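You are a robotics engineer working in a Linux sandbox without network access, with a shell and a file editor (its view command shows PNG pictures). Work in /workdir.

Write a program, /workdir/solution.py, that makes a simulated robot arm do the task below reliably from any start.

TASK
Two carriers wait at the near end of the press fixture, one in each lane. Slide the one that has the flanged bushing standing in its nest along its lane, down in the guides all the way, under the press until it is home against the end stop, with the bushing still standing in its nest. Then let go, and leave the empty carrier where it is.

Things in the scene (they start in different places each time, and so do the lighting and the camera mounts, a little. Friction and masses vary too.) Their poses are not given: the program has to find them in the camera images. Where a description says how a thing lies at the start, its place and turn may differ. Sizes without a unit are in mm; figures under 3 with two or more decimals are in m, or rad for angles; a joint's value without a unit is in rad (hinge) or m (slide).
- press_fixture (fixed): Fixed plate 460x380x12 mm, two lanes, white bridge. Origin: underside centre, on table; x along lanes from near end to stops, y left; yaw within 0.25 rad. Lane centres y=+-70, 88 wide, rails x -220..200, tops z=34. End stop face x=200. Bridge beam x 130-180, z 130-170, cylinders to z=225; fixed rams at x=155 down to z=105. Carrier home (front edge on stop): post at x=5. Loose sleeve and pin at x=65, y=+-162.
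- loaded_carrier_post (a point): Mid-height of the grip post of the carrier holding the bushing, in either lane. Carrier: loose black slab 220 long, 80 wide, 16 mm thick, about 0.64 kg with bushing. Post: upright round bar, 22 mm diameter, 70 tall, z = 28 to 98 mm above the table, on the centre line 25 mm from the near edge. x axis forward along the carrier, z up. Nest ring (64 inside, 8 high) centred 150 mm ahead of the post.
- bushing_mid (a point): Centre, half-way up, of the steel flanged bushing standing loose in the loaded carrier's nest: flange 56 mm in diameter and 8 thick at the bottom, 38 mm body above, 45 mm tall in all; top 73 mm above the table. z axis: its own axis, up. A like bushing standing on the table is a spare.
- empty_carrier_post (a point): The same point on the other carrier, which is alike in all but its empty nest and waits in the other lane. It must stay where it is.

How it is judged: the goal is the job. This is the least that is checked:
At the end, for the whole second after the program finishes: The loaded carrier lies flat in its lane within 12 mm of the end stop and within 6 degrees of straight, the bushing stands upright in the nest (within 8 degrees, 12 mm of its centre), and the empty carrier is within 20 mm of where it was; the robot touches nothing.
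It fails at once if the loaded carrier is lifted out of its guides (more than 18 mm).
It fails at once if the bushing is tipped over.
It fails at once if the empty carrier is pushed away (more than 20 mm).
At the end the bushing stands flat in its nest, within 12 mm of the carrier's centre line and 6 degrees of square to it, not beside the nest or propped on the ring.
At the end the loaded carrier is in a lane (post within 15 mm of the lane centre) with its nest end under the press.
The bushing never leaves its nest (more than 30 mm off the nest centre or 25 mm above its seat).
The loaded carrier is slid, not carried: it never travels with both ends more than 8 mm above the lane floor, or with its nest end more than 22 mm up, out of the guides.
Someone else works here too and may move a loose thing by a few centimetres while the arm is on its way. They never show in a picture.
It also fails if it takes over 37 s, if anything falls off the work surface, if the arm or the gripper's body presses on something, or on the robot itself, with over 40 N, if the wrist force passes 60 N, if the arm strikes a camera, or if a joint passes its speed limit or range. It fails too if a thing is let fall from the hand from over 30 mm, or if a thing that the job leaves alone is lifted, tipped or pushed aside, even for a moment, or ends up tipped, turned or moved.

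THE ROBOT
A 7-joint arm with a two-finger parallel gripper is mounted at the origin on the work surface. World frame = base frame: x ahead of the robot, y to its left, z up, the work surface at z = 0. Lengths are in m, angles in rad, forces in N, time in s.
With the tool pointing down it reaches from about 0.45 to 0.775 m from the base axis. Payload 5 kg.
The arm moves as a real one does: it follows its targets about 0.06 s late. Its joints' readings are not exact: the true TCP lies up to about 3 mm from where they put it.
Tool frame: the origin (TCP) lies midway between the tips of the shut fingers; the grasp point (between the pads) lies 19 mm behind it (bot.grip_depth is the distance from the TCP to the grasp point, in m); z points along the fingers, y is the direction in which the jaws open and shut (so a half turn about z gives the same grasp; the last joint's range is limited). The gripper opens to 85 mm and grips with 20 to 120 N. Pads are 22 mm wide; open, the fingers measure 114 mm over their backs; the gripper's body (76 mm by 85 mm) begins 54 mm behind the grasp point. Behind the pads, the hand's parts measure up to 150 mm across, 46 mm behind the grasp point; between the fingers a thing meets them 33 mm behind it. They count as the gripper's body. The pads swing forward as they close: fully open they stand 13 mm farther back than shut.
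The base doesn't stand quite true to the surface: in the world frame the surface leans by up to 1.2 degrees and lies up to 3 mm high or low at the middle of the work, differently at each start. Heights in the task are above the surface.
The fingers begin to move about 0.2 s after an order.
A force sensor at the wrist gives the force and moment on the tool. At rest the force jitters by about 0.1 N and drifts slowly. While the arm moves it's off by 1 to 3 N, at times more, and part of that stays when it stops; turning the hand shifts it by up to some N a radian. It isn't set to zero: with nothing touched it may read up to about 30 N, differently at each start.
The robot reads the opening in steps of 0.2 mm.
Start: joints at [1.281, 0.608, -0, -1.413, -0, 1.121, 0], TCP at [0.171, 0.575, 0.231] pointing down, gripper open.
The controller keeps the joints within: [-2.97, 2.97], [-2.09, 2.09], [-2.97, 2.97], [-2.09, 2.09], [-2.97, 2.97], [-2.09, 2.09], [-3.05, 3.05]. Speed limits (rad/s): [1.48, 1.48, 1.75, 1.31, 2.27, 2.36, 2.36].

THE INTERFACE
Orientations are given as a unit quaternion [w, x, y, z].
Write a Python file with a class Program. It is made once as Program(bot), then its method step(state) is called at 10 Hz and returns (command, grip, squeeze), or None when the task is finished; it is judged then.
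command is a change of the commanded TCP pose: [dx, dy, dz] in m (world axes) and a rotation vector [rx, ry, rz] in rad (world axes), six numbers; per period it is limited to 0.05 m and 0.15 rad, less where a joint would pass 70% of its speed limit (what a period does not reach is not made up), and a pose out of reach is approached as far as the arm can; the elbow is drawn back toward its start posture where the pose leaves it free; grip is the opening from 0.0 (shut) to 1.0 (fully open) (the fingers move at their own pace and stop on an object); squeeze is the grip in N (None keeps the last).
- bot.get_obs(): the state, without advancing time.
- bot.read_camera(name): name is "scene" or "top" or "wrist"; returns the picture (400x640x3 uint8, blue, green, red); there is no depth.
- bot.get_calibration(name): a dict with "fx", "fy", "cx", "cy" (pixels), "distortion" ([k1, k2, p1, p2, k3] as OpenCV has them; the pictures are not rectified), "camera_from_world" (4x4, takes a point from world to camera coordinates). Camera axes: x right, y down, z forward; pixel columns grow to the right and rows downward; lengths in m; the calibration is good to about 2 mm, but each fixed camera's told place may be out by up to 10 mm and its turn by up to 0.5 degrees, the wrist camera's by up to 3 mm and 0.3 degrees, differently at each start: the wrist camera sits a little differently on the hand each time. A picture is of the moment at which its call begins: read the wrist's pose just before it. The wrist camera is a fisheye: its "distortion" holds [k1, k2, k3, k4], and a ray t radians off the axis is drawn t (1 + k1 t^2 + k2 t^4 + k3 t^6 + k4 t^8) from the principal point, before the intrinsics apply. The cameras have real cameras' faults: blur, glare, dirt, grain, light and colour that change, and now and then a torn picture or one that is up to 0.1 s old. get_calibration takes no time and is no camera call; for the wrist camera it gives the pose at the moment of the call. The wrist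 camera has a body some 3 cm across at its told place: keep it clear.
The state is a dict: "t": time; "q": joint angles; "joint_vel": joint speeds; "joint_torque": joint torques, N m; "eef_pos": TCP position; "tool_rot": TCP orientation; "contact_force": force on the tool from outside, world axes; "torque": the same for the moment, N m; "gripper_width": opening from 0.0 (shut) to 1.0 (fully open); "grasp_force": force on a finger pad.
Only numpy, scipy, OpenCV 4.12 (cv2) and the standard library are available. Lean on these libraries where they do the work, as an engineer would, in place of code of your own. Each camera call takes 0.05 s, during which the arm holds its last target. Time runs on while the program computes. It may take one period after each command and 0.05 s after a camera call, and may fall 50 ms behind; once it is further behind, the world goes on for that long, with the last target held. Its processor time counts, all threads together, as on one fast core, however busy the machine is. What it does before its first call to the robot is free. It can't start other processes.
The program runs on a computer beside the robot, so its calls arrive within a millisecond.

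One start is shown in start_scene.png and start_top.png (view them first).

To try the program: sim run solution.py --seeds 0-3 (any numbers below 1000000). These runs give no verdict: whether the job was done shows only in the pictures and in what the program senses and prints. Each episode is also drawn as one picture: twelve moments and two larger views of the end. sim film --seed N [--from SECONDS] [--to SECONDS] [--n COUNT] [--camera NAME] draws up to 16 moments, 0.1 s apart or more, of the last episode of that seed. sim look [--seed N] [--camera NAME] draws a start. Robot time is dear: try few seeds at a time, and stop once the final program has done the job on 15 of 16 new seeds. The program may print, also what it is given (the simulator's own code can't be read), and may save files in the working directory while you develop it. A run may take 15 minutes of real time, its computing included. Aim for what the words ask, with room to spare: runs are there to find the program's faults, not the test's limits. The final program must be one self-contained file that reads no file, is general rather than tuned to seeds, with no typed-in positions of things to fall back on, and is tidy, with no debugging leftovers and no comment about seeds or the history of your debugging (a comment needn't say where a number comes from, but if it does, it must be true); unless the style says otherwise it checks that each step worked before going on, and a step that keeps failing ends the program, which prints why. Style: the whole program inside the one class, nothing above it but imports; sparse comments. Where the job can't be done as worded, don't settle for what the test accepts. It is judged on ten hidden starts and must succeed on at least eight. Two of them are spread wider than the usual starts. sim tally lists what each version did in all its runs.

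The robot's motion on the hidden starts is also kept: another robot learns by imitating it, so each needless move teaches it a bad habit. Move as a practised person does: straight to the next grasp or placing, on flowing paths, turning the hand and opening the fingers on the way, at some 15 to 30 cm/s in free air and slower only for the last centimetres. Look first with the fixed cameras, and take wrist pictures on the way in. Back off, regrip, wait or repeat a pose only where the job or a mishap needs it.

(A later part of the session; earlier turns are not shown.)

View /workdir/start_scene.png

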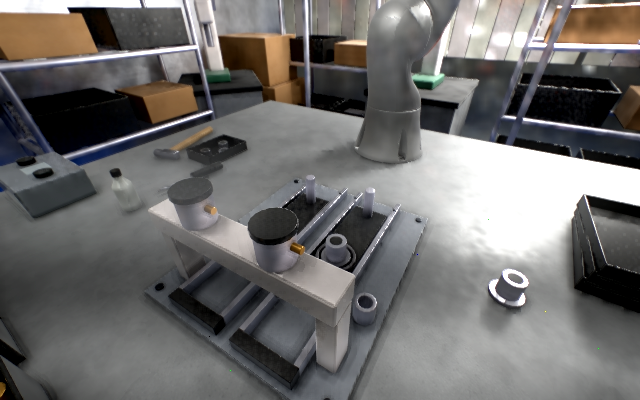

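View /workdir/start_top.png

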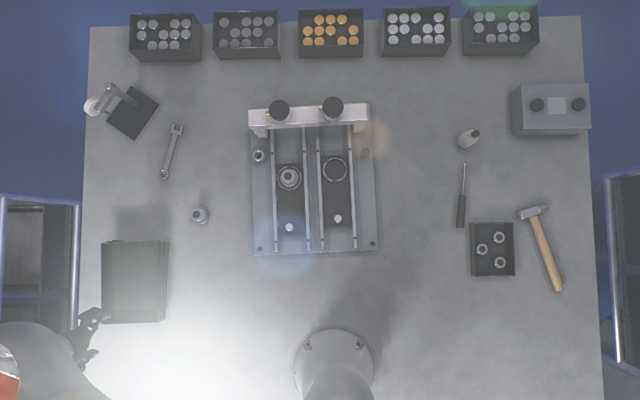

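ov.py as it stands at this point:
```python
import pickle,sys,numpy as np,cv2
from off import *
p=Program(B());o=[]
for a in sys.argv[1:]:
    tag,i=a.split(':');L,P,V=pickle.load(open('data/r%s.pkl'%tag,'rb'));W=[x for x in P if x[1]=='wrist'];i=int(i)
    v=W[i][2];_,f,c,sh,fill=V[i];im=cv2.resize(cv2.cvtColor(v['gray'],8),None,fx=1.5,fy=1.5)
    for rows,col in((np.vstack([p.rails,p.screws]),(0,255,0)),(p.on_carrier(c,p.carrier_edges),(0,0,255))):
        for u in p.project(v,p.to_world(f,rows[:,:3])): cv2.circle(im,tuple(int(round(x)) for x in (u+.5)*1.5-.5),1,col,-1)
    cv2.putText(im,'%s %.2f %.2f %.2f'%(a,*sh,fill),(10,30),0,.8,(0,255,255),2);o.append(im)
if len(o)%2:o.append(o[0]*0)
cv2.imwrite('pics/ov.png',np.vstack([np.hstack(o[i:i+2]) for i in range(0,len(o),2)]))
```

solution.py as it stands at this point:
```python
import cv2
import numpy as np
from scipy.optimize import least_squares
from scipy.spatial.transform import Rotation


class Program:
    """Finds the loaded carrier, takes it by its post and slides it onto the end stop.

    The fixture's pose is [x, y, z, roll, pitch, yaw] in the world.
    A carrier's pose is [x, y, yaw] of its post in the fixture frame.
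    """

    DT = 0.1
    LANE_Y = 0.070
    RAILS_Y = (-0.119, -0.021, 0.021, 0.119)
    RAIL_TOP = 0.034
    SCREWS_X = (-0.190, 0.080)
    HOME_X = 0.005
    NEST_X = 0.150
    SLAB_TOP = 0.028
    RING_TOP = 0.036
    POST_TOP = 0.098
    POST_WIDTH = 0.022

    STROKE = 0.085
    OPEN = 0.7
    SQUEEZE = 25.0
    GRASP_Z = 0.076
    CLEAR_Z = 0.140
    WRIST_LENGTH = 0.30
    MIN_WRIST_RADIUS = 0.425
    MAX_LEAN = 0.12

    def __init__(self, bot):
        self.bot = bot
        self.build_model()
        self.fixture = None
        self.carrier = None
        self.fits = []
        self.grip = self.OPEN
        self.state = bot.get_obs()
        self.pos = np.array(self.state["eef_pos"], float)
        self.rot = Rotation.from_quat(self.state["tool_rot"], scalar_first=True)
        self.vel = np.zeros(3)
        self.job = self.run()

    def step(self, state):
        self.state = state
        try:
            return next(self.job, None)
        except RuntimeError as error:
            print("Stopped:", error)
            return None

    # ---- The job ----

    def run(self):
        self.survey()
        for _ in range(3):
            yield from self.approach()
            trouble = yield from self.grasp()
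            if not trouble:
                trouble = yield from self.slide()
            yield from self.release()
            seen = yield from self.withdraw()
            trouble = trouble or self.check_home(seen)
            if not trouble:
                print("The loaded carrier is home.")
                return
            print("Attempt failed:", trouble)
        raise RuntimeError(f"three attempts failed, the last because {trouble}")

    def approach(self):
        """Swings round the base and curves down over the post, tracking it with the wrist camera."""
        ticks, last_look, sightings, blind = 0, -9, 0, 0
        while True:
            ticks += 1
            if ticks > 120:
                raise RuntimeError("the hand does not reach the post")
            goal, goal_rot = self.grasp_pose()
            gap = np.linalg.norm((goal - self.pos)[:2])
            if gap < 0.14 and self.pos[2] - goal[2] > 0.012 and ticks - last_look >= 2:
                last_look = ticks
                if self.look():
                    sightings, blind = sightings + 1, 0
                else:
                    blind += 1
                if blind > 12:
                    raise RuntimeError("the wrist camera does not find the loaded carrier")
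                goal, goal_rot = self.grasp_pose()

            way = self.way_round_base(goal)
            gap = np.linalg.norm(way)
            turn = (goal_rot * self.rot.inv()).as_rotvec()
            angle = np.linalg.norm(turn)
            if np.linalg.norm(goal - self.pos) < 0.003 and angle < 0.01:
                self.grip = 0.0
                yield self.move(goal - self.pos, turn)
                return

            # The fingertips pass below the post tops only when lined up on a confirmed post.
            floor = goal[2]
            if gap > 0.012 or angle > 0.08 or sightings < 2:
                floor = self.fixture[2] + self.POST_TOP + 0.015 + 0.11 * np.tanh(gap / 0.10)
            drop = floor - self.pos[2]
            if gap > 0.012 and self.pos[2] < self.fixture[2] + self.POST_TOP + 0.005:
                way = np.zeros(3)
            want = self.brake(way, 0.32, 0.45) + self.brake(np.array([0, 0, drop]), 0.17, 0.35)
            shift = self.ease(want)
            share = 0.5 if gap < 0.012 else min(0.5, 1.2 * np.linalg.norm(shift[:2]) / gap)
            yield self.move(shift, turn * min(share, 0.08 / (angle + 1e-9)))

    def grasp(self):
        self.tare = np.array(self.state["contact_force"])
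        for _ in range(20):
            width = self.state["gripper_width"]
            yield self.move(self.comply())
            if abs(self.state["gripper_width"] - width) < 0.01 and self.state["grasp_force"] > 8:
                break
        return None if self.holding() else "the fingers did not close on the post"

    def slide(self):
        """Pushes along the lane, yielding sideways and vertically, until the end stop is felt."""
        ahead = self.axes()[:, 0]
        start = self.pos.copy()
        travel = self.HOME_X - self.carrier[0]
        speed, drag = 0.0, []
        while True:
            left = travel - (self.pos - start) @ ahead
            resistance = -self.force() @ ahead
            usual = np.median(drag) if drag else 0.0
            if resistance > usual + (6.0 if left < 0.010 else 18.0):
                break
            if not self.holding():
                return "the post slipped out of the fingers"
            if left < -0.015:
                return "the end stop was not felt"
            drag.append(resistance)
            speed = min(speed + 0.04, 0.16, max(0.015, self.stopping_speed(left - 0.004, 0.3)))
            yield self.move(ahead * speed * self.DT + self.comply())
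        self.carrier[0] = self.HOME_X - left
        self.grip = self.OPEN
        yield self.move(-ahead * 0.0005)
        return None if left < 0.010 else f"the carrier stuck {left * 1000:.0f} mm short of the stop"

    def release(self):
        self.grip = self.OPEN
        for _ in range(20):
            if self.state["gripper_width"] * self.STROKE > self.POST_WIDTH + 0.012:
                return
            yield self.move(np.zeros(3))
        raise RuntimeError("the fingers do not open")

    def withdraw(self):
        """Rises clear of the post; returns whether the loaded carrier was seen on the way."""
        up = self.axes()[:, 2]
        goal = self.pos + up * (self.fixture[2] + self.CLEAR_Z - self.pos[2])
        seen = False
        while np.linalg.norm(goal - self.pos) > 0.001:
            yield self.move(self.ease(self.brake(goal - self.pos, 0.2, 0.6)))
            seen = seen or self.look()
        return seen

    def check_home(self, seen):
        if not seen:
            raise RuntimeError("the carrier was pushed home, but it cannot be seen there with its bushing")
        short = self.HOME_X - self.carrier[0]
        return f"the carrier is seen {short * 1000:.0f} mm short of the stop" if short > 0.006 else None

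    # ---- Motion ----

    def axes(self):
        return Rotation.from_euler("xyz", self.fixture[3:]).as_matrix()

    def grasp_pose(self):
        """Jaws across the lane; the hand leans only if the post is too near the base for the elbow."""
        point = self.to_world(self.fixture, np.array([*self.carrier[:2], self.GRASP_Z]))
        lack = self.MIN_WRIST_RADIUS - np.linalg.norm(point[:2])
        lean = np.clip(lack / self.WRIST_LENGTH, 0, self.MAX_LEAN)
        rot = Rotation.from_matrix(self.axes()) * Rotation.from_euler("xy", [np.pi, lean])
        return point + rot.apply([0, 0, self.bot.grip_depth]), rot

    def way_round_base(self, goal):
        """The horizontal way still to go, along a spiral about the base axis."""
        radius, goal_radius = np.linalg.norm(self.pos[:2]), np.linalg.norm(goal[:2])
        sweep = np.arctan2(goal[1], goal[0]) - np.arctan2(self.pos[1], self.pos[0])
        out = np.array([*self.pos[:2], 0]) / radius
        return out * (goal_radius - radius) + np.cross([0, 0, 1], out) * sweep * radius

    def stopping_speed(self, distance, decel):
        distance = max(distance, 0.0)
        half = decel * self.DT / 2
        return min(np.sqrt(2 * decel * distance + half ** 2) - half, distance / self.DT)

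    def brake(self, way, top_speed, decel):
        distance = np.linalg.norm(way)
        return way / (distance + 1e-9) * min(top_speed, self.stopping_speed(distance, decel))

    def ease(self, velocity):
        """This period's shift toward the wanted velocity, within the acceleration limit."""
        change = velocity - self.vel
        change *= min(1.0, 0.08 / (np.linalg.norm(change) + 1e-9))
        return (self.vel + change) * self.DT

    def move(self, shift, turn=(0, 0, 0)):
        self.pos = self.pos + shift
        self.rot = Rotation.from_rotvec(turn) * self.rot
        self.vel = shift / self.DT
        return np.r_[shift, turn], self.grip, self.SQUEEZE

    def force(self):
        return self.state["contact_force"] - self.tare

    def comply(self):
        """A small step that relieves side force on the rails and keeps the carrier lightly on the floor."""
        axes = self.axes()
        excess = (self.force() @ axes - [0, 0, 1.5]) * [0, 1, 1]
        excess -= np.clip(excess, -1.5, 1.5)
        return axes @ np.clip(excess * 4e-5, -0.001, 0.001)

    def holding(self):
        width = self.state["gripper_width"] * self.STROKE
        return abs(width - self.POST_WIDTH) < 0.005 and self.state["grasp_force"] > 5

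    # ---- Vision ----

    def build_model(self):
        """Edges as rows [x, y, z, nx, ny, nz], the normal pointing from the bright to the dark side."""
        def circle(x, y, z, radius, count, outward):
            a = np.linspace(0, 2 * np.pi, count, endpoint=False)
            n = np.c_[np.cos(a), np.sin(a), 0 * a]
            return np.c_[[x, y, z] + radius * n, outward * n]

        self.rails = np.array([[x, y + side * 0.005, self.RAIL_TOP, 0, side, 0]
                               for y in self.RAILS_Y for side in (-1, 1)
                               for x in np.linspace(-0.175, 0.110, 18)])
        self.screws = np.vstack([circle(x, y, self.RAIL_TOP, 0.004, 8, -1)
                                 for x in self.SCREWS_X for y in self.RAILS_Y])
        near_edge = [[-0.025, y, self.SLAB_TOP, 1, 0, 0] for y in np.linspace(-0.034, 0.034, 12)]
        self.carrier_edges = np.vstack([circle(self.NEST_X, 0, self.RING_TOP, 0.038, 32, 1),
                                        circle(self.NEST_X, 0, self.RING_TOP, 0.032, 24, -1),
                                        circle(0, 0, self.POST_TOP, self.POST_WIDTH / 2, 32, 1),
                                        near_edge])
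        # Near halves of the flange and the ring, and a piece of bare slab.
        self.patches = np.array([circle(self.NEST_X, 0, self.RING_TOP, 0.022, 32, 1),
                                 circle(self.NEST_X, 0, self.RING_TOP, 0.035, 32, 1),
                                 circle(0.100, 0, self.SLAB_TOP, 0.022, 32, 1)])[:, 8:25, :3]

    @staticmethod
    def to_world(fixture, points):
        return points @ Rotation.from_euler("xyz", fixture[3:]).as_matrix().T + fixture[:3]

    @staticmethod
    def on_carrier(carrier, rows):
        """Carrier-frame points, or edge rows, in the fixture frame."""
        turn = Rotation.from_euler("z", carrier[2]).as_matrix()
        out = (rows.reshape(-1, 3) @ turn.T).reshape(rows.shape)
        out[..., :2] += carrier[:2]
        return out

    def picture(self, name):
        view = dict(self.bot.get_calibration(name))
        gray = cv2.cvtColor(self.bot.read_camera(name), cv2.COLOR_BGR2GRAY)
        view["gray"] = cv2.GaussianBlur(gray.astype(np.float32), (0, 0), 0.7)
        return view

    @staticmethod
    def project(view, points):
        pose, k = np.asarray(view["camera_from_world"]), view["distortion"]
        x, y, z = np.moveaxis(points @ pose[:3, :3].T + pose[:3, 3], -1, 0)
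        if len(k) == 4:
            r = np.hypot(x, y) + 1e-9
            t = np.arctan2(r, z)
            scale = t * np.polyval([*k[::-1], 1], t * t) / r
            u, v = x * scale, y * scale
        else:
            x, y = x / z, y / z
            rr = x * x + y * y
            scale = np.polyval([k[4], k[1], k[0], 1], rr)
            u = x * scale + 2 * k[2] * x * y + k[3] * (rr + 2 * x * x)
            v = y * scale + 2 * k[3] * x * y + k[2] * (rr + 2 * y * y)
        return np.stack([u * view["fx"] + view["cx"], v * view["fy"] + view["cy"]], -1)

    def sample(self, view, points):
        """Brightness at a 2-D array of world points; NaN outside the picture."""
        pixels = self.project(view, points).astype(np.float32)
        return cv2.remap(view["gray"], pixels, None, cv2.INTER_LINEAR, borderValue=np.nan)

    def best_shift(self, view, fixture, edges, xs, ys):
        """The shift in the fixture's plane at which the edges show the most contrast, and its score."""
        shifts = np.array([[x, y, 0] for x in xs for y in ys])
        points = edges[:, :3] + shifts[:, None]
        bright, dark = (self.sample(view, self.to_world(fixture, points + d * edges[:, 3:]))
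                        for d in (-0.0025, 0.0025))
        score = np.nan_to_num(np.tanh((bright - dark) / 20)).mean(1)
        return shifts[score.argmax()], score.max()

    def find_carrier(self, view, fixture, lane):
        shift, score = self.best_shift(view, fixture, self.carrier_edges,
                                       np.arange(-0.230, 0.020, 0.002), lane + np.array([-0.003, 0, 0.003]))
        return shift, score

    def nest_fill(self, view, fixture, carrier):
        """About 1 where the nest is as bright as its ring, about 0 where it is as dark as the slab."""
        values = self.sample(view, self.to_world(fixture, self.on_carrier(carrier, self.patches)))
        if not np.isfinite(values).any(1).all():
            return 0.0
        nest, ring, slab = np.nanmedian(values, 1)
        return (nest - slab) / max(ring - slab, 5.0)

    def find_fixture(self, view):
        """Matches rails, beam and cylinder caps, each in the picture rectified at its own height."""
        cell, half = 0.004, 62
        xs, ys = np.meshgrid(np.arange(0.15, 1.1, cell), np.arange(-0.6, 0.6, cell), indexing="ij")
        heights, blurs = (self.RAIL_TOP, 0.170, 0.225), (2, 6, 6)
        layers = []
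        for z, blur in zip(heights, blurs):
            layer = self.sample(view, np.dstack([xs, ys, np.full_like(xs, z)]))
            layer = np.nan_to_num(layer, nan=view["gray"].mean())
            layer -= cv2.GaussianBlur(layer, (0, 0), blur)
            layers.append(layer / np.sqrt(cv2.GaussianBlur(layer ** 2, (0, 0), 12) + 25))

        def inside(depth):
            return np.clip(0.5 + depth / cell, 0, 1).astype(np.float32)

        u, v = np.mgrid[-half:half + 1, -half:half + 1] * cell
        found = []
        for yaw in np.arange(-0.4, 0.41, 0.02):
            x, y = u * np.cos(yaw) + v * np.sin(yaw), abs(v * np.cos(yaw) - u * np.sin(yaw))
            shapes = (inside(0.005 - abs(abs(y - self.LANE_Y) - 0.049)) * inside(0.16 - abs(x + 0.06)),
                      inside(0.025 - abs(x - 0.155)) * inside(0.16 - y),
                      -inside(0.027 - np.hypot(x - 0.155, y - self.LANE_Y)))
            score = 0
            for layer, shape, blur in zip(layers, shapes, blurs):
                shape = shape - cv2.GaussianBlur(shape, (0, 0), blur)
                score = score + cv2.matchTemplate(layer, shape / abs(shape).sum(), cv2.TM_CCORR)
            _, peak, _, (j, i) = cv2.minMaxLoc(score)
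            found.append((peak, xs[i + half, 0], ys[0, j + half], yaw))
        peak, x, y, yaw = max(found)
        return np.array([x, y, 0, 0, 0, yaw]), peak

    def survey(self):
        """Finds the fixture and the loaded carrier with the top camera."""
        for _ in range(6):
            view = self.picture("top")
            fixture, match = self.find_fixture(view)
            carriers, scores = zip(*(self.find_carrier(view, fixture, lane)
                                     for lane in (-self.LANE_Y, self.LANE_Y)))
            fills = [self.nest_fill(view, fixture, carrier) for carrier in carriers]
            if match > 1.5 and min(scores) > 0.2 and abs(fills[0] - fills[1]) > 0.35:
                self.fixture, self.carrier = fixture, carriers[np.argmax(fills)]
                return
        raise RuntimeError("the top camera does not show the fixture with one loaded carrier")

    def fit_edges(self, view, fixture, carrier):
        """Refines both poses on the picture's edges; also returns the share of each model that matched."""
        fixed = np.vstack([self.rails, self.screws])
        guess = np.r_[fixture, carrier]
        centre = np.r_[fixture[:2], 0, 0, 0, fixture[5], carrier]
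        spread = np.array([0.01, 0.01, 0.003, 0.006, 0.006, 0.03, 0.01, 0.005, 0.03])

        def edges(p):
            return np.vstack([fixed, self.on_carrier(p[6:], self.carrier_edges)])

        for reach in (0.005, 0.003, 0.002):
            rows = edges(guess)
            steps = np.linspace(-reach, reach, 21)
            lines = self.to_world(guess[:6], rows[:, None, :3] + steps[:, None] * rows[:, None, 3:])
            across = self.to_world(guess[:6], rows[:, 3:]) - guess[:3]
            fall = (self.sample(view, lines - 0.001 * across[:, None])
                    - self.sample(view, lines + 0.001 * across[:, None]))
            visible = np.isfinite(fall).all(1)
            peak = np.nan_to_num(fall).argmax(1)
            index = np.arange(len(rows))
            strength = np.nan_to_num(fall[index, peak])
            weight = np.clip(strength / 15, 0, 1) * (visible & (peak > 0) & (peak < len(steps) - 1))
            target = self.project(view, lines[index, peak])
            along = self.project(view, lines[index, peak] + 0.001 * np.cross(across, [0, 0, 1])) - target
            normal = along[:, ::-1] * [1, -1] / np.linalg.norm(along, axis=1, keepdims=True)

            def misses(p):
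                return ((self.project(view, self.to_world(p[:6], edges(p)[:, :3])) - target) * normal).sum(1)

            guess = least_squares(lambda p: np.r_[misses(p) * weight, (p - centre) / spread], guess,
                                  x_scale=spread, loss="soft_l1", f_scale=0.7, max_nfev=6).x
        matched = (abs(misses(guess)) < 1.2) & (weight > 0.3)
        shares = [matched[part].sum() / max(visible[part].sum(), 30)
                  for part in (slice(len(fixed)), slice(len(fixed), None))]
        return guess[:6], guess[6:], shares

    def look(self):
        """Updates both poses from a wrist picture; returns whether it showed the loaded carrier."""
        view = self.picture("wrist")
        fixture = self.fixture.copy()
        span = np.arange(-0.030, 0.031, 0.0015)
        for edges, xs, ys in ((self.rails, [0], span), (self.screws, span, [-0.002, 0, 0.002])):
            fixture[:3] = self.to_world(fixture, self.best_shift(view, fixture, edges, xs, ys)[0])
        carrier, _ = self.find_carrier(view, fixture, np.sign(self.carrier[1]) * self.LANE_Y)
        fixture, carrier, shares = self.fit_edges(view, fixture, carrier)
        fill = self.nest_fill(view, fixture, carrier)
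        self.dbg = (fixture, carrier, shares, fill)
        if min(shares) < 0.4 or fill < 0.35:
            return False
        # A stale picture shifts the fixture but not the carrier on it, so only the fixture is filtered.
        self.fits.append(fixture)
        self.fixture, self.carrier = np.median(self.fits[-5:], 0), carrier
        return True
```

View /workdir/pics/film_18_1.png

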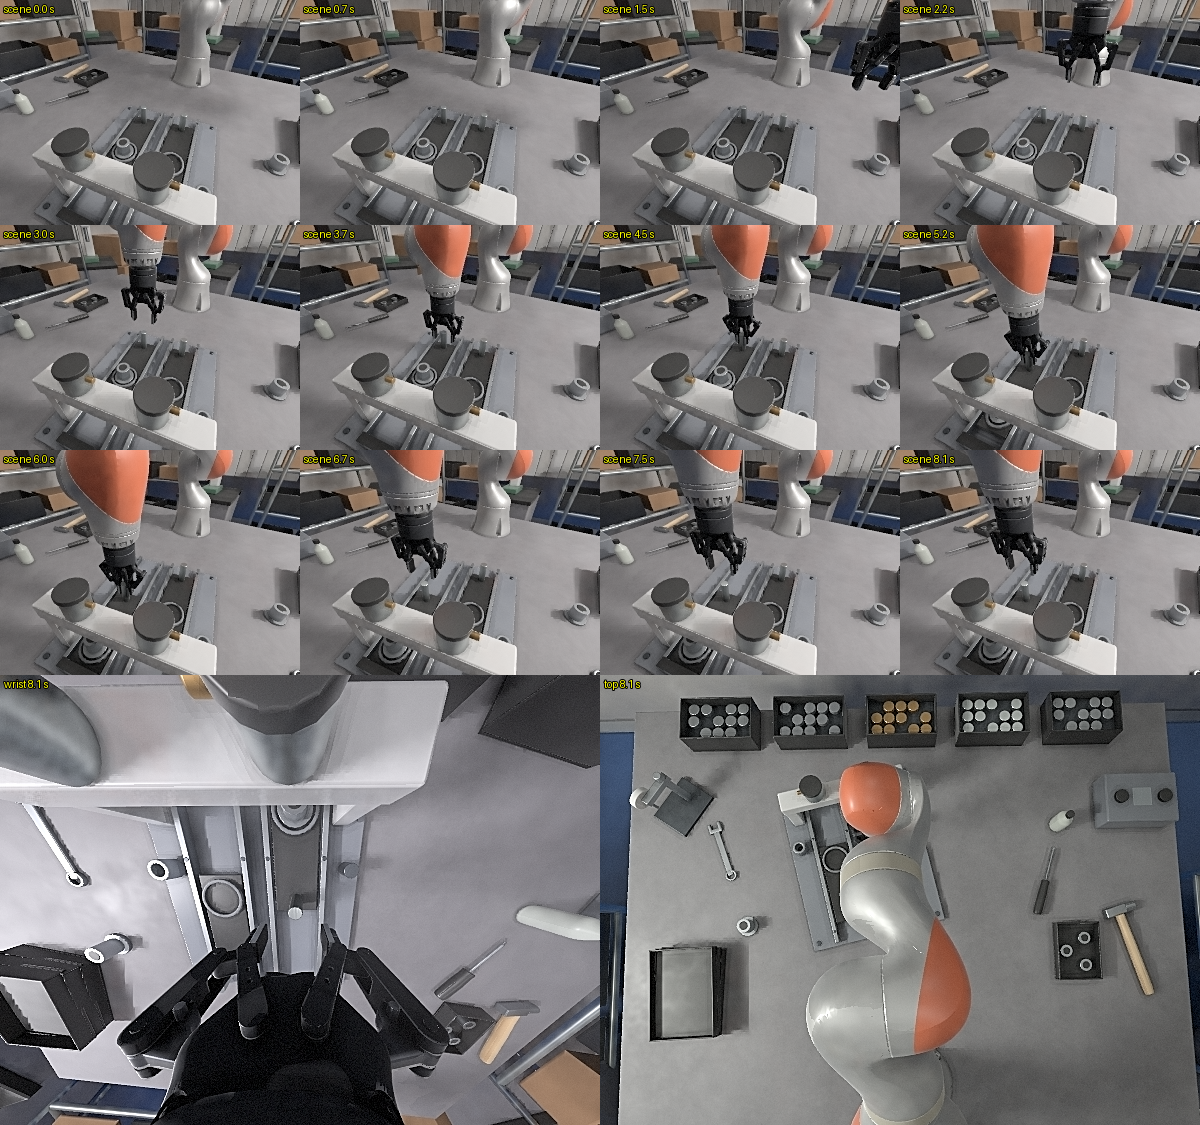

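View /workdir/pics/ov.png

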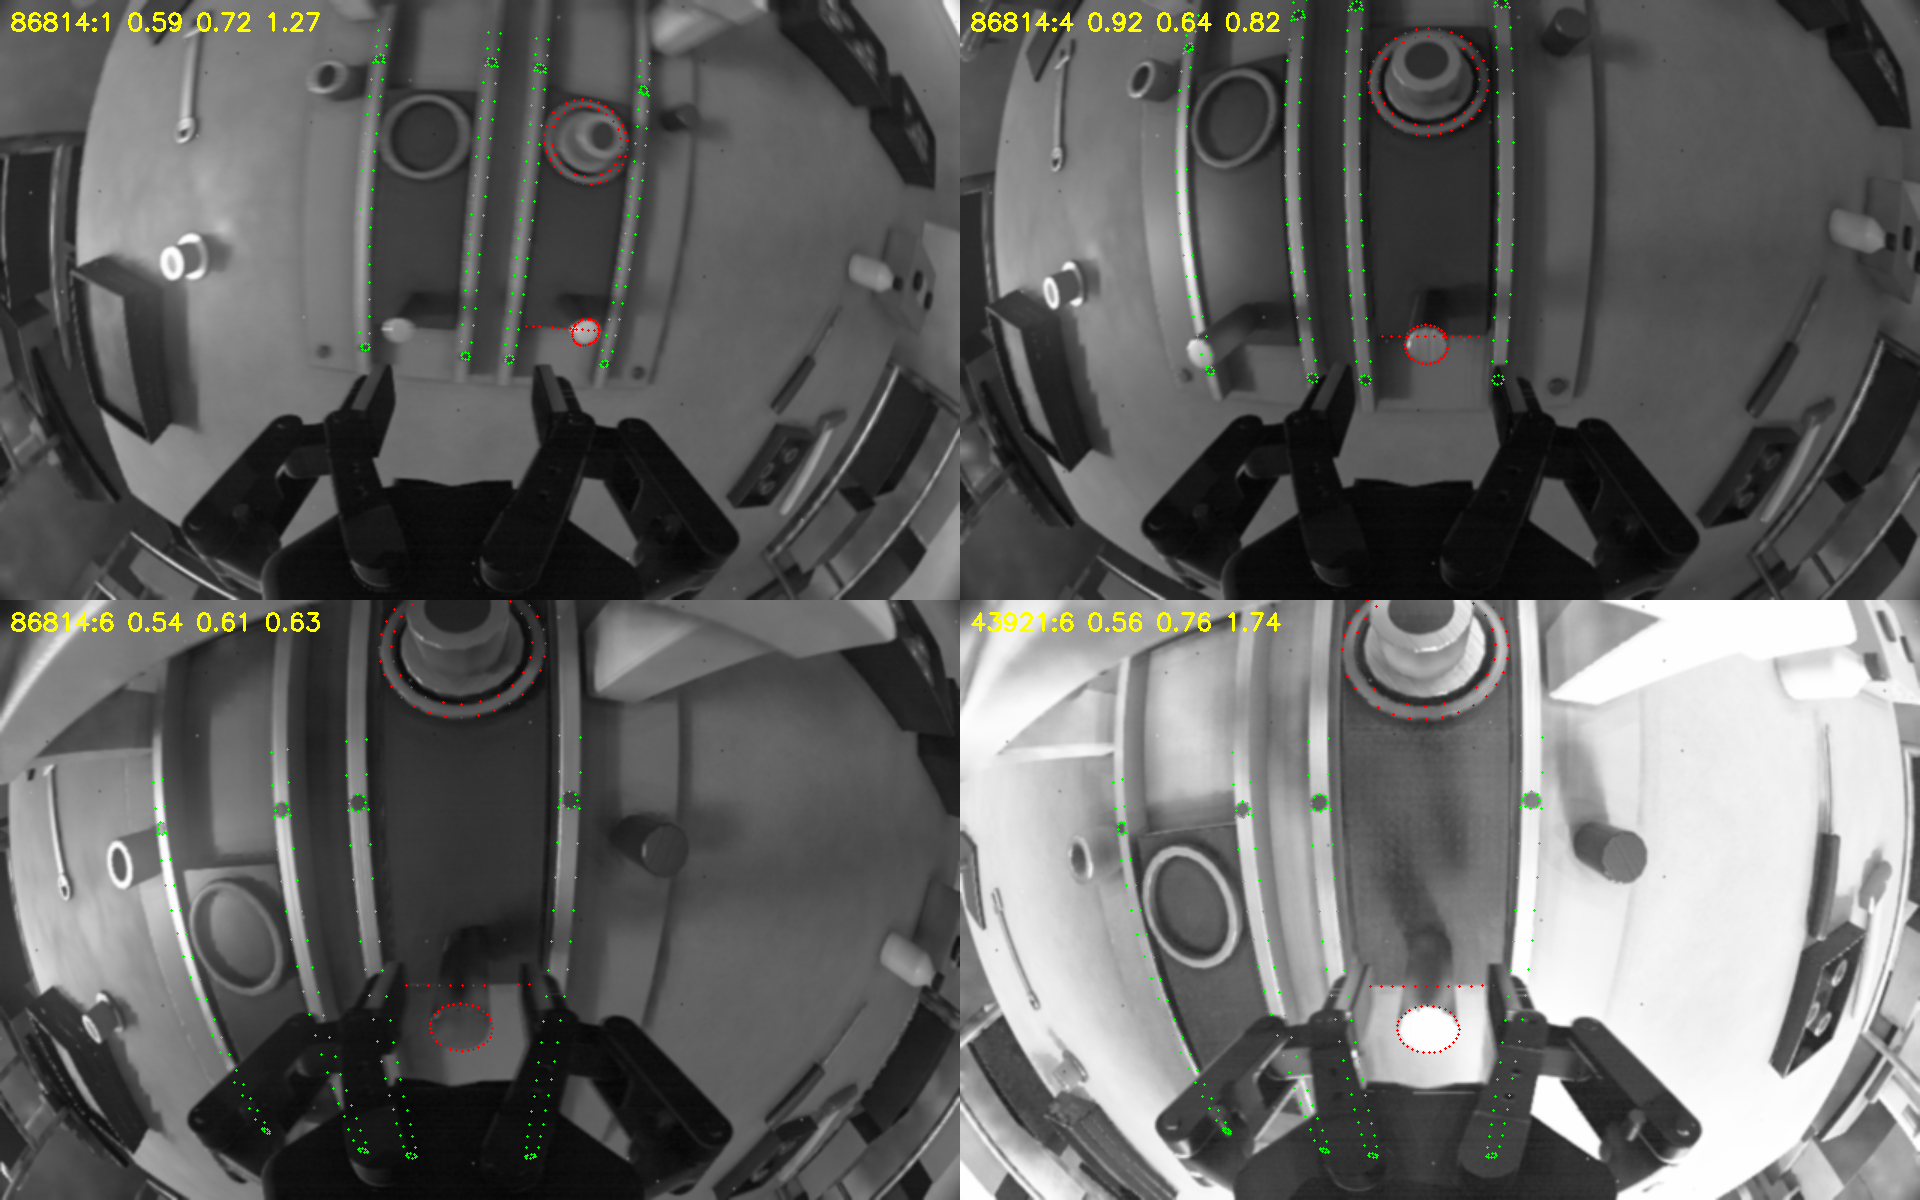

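```bash
cd /workdir; python3 - <<'E'
s=open('solution.py').read()
a=s.index("    def step(self");b=s.index("    # ---- Motion ----")
s=s[:a]+'''    def step(self, state):
        self.state = state
        self.resync()
        try:
            return next(self.job, None)
        except RuntimeError as error:
            print("Stopped:", error)
            return None

    # ---- The job ----

    def run(self):
        self.survey()
        for _ in range(3):
            yield from self.approach()
            trouble = yield from self.grasp()
            if not trouble:
                trouble = yield from self.slide()
            yield from self.release()
            yield from self.withdraw()
            trouble = trouble or self.check_home()
            if not trouble:
                print("The loaded carrier is home.")
                return
            print("Attempt failed:", trouble)
        raise RuntimeError(f"three attempts failed, the last because {trouble}")

    def approach(self):
        """Swings round the base and curves down over the post, tracking it with the wrist camera."""
        self.sightings, self.bushing_seen = 0, False
        for tick in range(90):
            goal, _ = self.grasp_pose()
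            if tick % 2 == 0 and np.linalg.norm((goal - self.pos)[:2]) < 0.14:
                self.look()
            goal, goal_rot = self.grasp_pose()
            way = self.way_round_base(goal)
            gap = np.linalg.norm(way)
            turn = (goal_rot * self.rot.inv()).as_rotvec()
            angle = np.linalg.norm(turn)
            confirmed = self.sightings >= 2 and self.bushing_seen

            # The fingertips go below the post tops only when lined up on a confirmed post.
            over_posts = self.fixture[2] + self.POST_TOP + 0.015
            low = self.pos[2] < over_posts - 0.005
            astride = abs((goal - self.pos) @ self.axes()[:, 1]) < 0.008
            height = goal[2]
            if not (confirmed and angle < 0.08 and (astride if low else gap < 0.012)):
                height = over_posts + 0.11 * np.tanh(gap / 0.10)
                if low:
                    way = np.zeros(3)

            drop = np.array([0, 0, height - self.pos[2]])
            shift = self.ease(self.brake(way, 0.30, 0.45) + self.brake(drop, 0.17, 0.35))
            share = 0.5 if gap < 0.012 else min(0.5, 1.2 * np.linalg.norm(shift[:2]) / gap)
            left = np.linalg.norm(goal - self.pos - shift)
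            self.grip = 0.0 if left < 0.008 and gap < 0.004 else self.OPEN
            yield self.move(shift, turn * min(share, 0.08 / (angle + 1e-9)))
            if left < 0.001 and self.grip == 0.0:
                return
        raise RuntimeError("the hand does not reach the post" if confirmed else
                           "the wrist camera does not find the loaded carrier")

    def grasp(self):
        """Waits for the closing fingers, zeroing the force sensor until just before they touch."""
        self.tare = self.state["contact_force"]
        for _ in range(15):
            if self.holding():
                return None
            if self.opening() < self.POST_WIDTH - 0.005:
                break
            if self.opening() > self.POST_WIDTH + 0.012:
                self.tare = self.state["contact_force"]
            yield self.move(self.comply())
        return "the fingers did not close on the post"

    def slide(self):
        """Pushes along the lane, yielding sideways and vertically, until the end stop is felt."""
        ahead = self.axes()[:, 0]
        home = self.pos @ ahead + self.HOME_X - self.carrier[0]
        speed, drag = 0.0, [0.0]
        while True:
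            left = home - self.pos @ ahead
            near = left < 0.010
            resistance = -self.force() @ ahead
            if resistance > np.median(drag) + (5.0 if near else 18.0):
                break
            if not self.holding():
                return "the post slipped out of the fingers"
            if left < -0.015:
                return "the end stop was not felt"
            drag.append(resistance)
            speed = min(speed + 0.04, 0.16, max(0.012, self.stopping_speed(left - 0.003, 0.3)))
            yield self.move(ahead * speed * self.DT + self.comply())
        self.grip = self.OPEN
        yield self.move(-ahead * 0.0008)
        return None if near else f"the carrier stuck {left * 1000:.0f} mm short of the stop"

    def release(self):
        self.grip = self.OPEN
        for _ in range(20):
            if self.opening() > self.POST_WIDTH + 0.008:
                return
            yield self.move(np.zeros(3))
        raise RuntimeError("the fingers do not open")

    def withdraw(self):
        """Rises clear of the post, looking at the carrier on the way."""
        self.sightings, self.bushing_seen = 0, False
        goal = self.pos + self.axes()[:, 2] * (self.fixture[2] + self.CLEAR_Z - self.pos[2])
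        while np.linalg.norm(goal - self.pos) > 0.001:
            yield self.move(self.ease(self.brake(goal - self.pos, 0.2, 0.6)))
            if not self.bushing_seen:
                self.look()

    def check_home(self):
        if not self.bushing_seen:
            raise RuntimeError("the stop was felt, but the carrier is not seen there with its bushing")
        short = self.HOME_X - self.carrier[0]
        return f"the carrier is seen {short * 1000:.0f} mm short of the stop" if short > 0.006 else None

'''+s[b:]
s=s.replace("OPEN = 0.7","OPEN = 0.6").replace("SQUEEZE = 25.0","SQUEEZE = 20.0").replace("CLEAR_Z = 0.140","CLEAR_Z = 0.130").replace("    DT = 0.1\n","").replace("    STROKE = 0.085","    DT = 0.1\n    LAG = 0.047\n    STROKE = 0.085")
s=s.replace("""        self.fits = []
""","""        self.fits = []
        self.sightings, self.bushing_seen = 0, False
        self.tare = np.zeros(3)
""").replace("""        self.vel = np.zeros(3)
""","""        self.vel, self.spin = np.zeros(3), np.zeros(3)
""").replace("self.vel = shift / self.DT","self.vel, self.spin = shift / self.DT, np.asarray(turn) / self.DT")
s=s.replace("""    def force(self):""","""    def resync(self):
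        \"\"\"Corrects the running target pose if the controller has cut a command short.\"\"\"
        target = self.state["eef_pos"] + self.vel * self.LAG
        if np.linalg.norm(target - self.pos) > 0.003:
            self.pos = target
            self.rot = (Rotation.from_rotvec(self.spin * self.LAG)
                        * Rotation.from_quat(self.state["tool_rot"], scalar_first=True))

    def force(self):""")
s=s.replace("""    def holding(self):
        width = self.state["gripper_width"] * self.STROKE
        return abs(width - self.POST_WIDTH) < 0.005 and""","""    def opening(self):
        return self.state["gripper_width"] * self.STROKE

    def holding(self):
        return abs(self.opening() - self.POST_WIDTH) < 0.005 and""")
s=s.replace("""        view["gray"] = cv2.GaussianBlur(gray.astype(np.float32), (0, 0), 0.7)
""","""        gray = cv2.GaussianBlur(gray.astype(np.float32), (0, 0), 0.7)
        if name == "wrist":
            # Even out the exposure and blank the hand, keeping the gap between the fingers.
            gray *= 130 / max(np.ptp(np.percentile(gray[:240, 160:480], [3, 97])), 30)
            gray[242:, :282] = gray[242:, 338:] = gray[315:] = np.nan
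        view["gray"] = gray
""")
a=s.index("        fill = self.nest_fill(view, fixture, carrier)\n        self.dbg")
s=s[:a]+'''        if min(shares) < 0.4:
            return
        self.sightings += 1
        self.bushing_seen |= self.nest_fill(view, fixture, carrier) > 0.35
        # A stale picture shifts the fixture but not the carrier on it, so only the fixture is filtered.
        self.fits.append(fixture)
        self.fixture, self.carrier = np.median(self.fits[-5:], 0), carrier
'''
s=s.replace("Updates both poses from a wrist picture; returns whether it showed the loaded carrier.","Updates both poses from a wrist picture, if the model matches it.")
s=s.replace("""        shift, score = self.best_shift(view, fixture, self.carrier_edges,
                                       np.arange(-0.230, 0.020, 0.002), lane + np.array([-0.003, 0, 0.003]))
        return shift, score
""","""        xs, ys = np.arange(-0.230, 0.020, 0.002), lane + np.array([-0.003, 0, 0.003])
        return self.best_shift(view, fixture, self.carrier_edges, xs, ys)
""")
open('solution.py','w').write(s)
w=open('wrap.txt').read().replace("x.astype('u1')","x.astype('f2')")
open('wrap.txt','w').write(w)
o=open('ov.py').read().replace("cv2.cvtColor(v['gray'],8)","cv2.cvtColor(np.nan_to_num(v['gray']).clip(0,255).astype('u1'),8)")
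open('ov.py','w').write(o)
E
rm data/r*; cat solution.py wrap.txt > dev.py; sim run dev.py --seeds 2-9
```

```text
seed 2: ran (8.77 s, 0.12 s of it while the program computed)
  peaks (forces smoothed over 0.04 s; joint_speed as a share of its limit): {'wrist_N': 14.95, 'joint_speed': 0.43}
  printed:
    The loaded carrier is home.
    30016 x [-145, -144, -143, -144, -144, -144, -144, 5] minshare [0.71, 0.76, 0.89, 0.79, 0.61, 0.51, 0.6, 0.63] fill [1.4, 1.2, 1.4] last [[  4.7 -70.   -4.4]]
seed 3: ran (8.36 s, 0.11 s of it while the program computed)
  peaks (forces smoothed over 0.04 s; joint_speed as a share of its limit): {'wrist_N': 12.62, 'joint_speed': 0.39}
  printed:
    The loaded carrier is home.
    09106 x [-126, -126, -125, -126, -126, -126, -126, 4] minshare [0.7, 0.9, 0.89, 0.73, 0.62, 0.64, 0.66, 0.67] fill [1.1, 0.8, 0.7] last [[  3.9 -71.    7.2]]
seed 4: ran (7.86 s, 0.11 s of it while the program computed)
  peaks (forces smoothed over 0.04 s; joint_speed as a share of its limit): {'wrist_N': 18.05, 'joint_speed': 0.4}
  printed:
    The loaded carrier is home.
    60351 x [-120, -120, -120, -120, -120, -120, -120, 5] minshare [0.63, 0.77, 0.82, 0.78, 0.68, 0.66, 0.62, 0.73] fill [0.9, 1.0, 1.0] last [[ 4.8 70.1  5.3]]
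seed 5: ran (8.06 s, 0.11 s of it while the program computed)
  peaks (forces smoothed over 0.04 s; joint_speed as a share of its limit): {'wrist_N': 9.11, 'joint_speed': 0.42}
  printed:
    The loaded carrier is home.
    13702 x [-140, -139, -140, -140, -141, -141, -141, 5] minshare [0.6, 0.63, 0.79, 0.8, 0.71, 0.73, 0.73, 0.77] fill [0.9, 0.9, 0.9] last [[  4.6 -68.2 -10.6]]
seed 6: ran (7.36 s, 0.11 s of it while the program computed)
  peaks (forces smoothed over 0.04 s; joint_speed as a share of its limit): {'wrist_N': 25.79, 'joint_speed': 0.38}
  printed:
    The loaded carrier is home.
    19166 x [-146, -148, -147, -147, -147, -147, -147, 5] minshare [0.61, 0.45, 0.84, 0.82, 0.74, 0.63, 0.56, 0.72] fill [1.0, 1.0, 1.3] last [[ 4.9 67.9 17.7]]
seed 7: ran (7.56 s, 0.11 s of it while the program computed)
  peaks (forces smoothed over 0.04 s; joint_speed as a share of its limit): {'wrist_N': 22.92, 'joint_speed': 0.37}
  printed:
    The loaded carrier is home.
    71154 x [-124, -124, -124, -124, -124, -123, -123, 5] minshare [0.52, 0.69, 0.81, 0.75, 0.7, 0.67, 0.65, 0.61] fill [1.1, 0.7, 1.8] last [[  4.8 -68.6  -6.7]]
seed 8: ran (8.86 s, 0.11 s of it while the program computed)
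  peaks (forces smoothed over 0.04 s; joint_speed as a share of its limit): {'wrist_N': 16.0, 'joint_speed': 0.36}
  printed:
    The loaded carrier is home.
    24641 x [-129, -129, -129, -130, -130, -129, -129, 4] minshare [0.75, 0.89, 0.9, 0.73, 0.68, 0.64, 0.62, 0.74] fill [1.1, 1.0, 1.3] last [[  4.4 -68.2 -14.7]]
seed 9: ran (8.16 s, 0.11 s of it while the program computed)
  peaks (forces smoothed over 0.04 s; joint_speed as a share of its limit): {'wrist_N': 24.92, 'joint_speed': 0.45}
  printed:
    The loaded carrier is home.
    29752 x [-127, -127, -127, -127, -127, -126, -127, 5] minshare [0.73, 0.81, 0.89, 0.77, 0.71, 0.67, 0.69, 0.63] fill [1.0, 1.0, 1.0] last [[ 4.8 69.2  9.5]]
seed 2 drawn, picture: /workdir/pics/film_26_2.png
seed 3 drawn, picture: /workdir/pics/film_26_3.png
seed 4 drawn, picture: /workdir/pics/film_26_4.png
seed 5 drawn, picture: /workdir/pics/film_26_5.png
seed 6 drawn, picture: /workdir/pics/film_26_6.png
seed 7 drawn, picture: /workdir/pics/film_26_7.png
seed 8 drawn, picture: /workdir/pics/film_26_8.png
seed 9 drawn, picture: /workdir/pics/film_26_9.png
8 run
```

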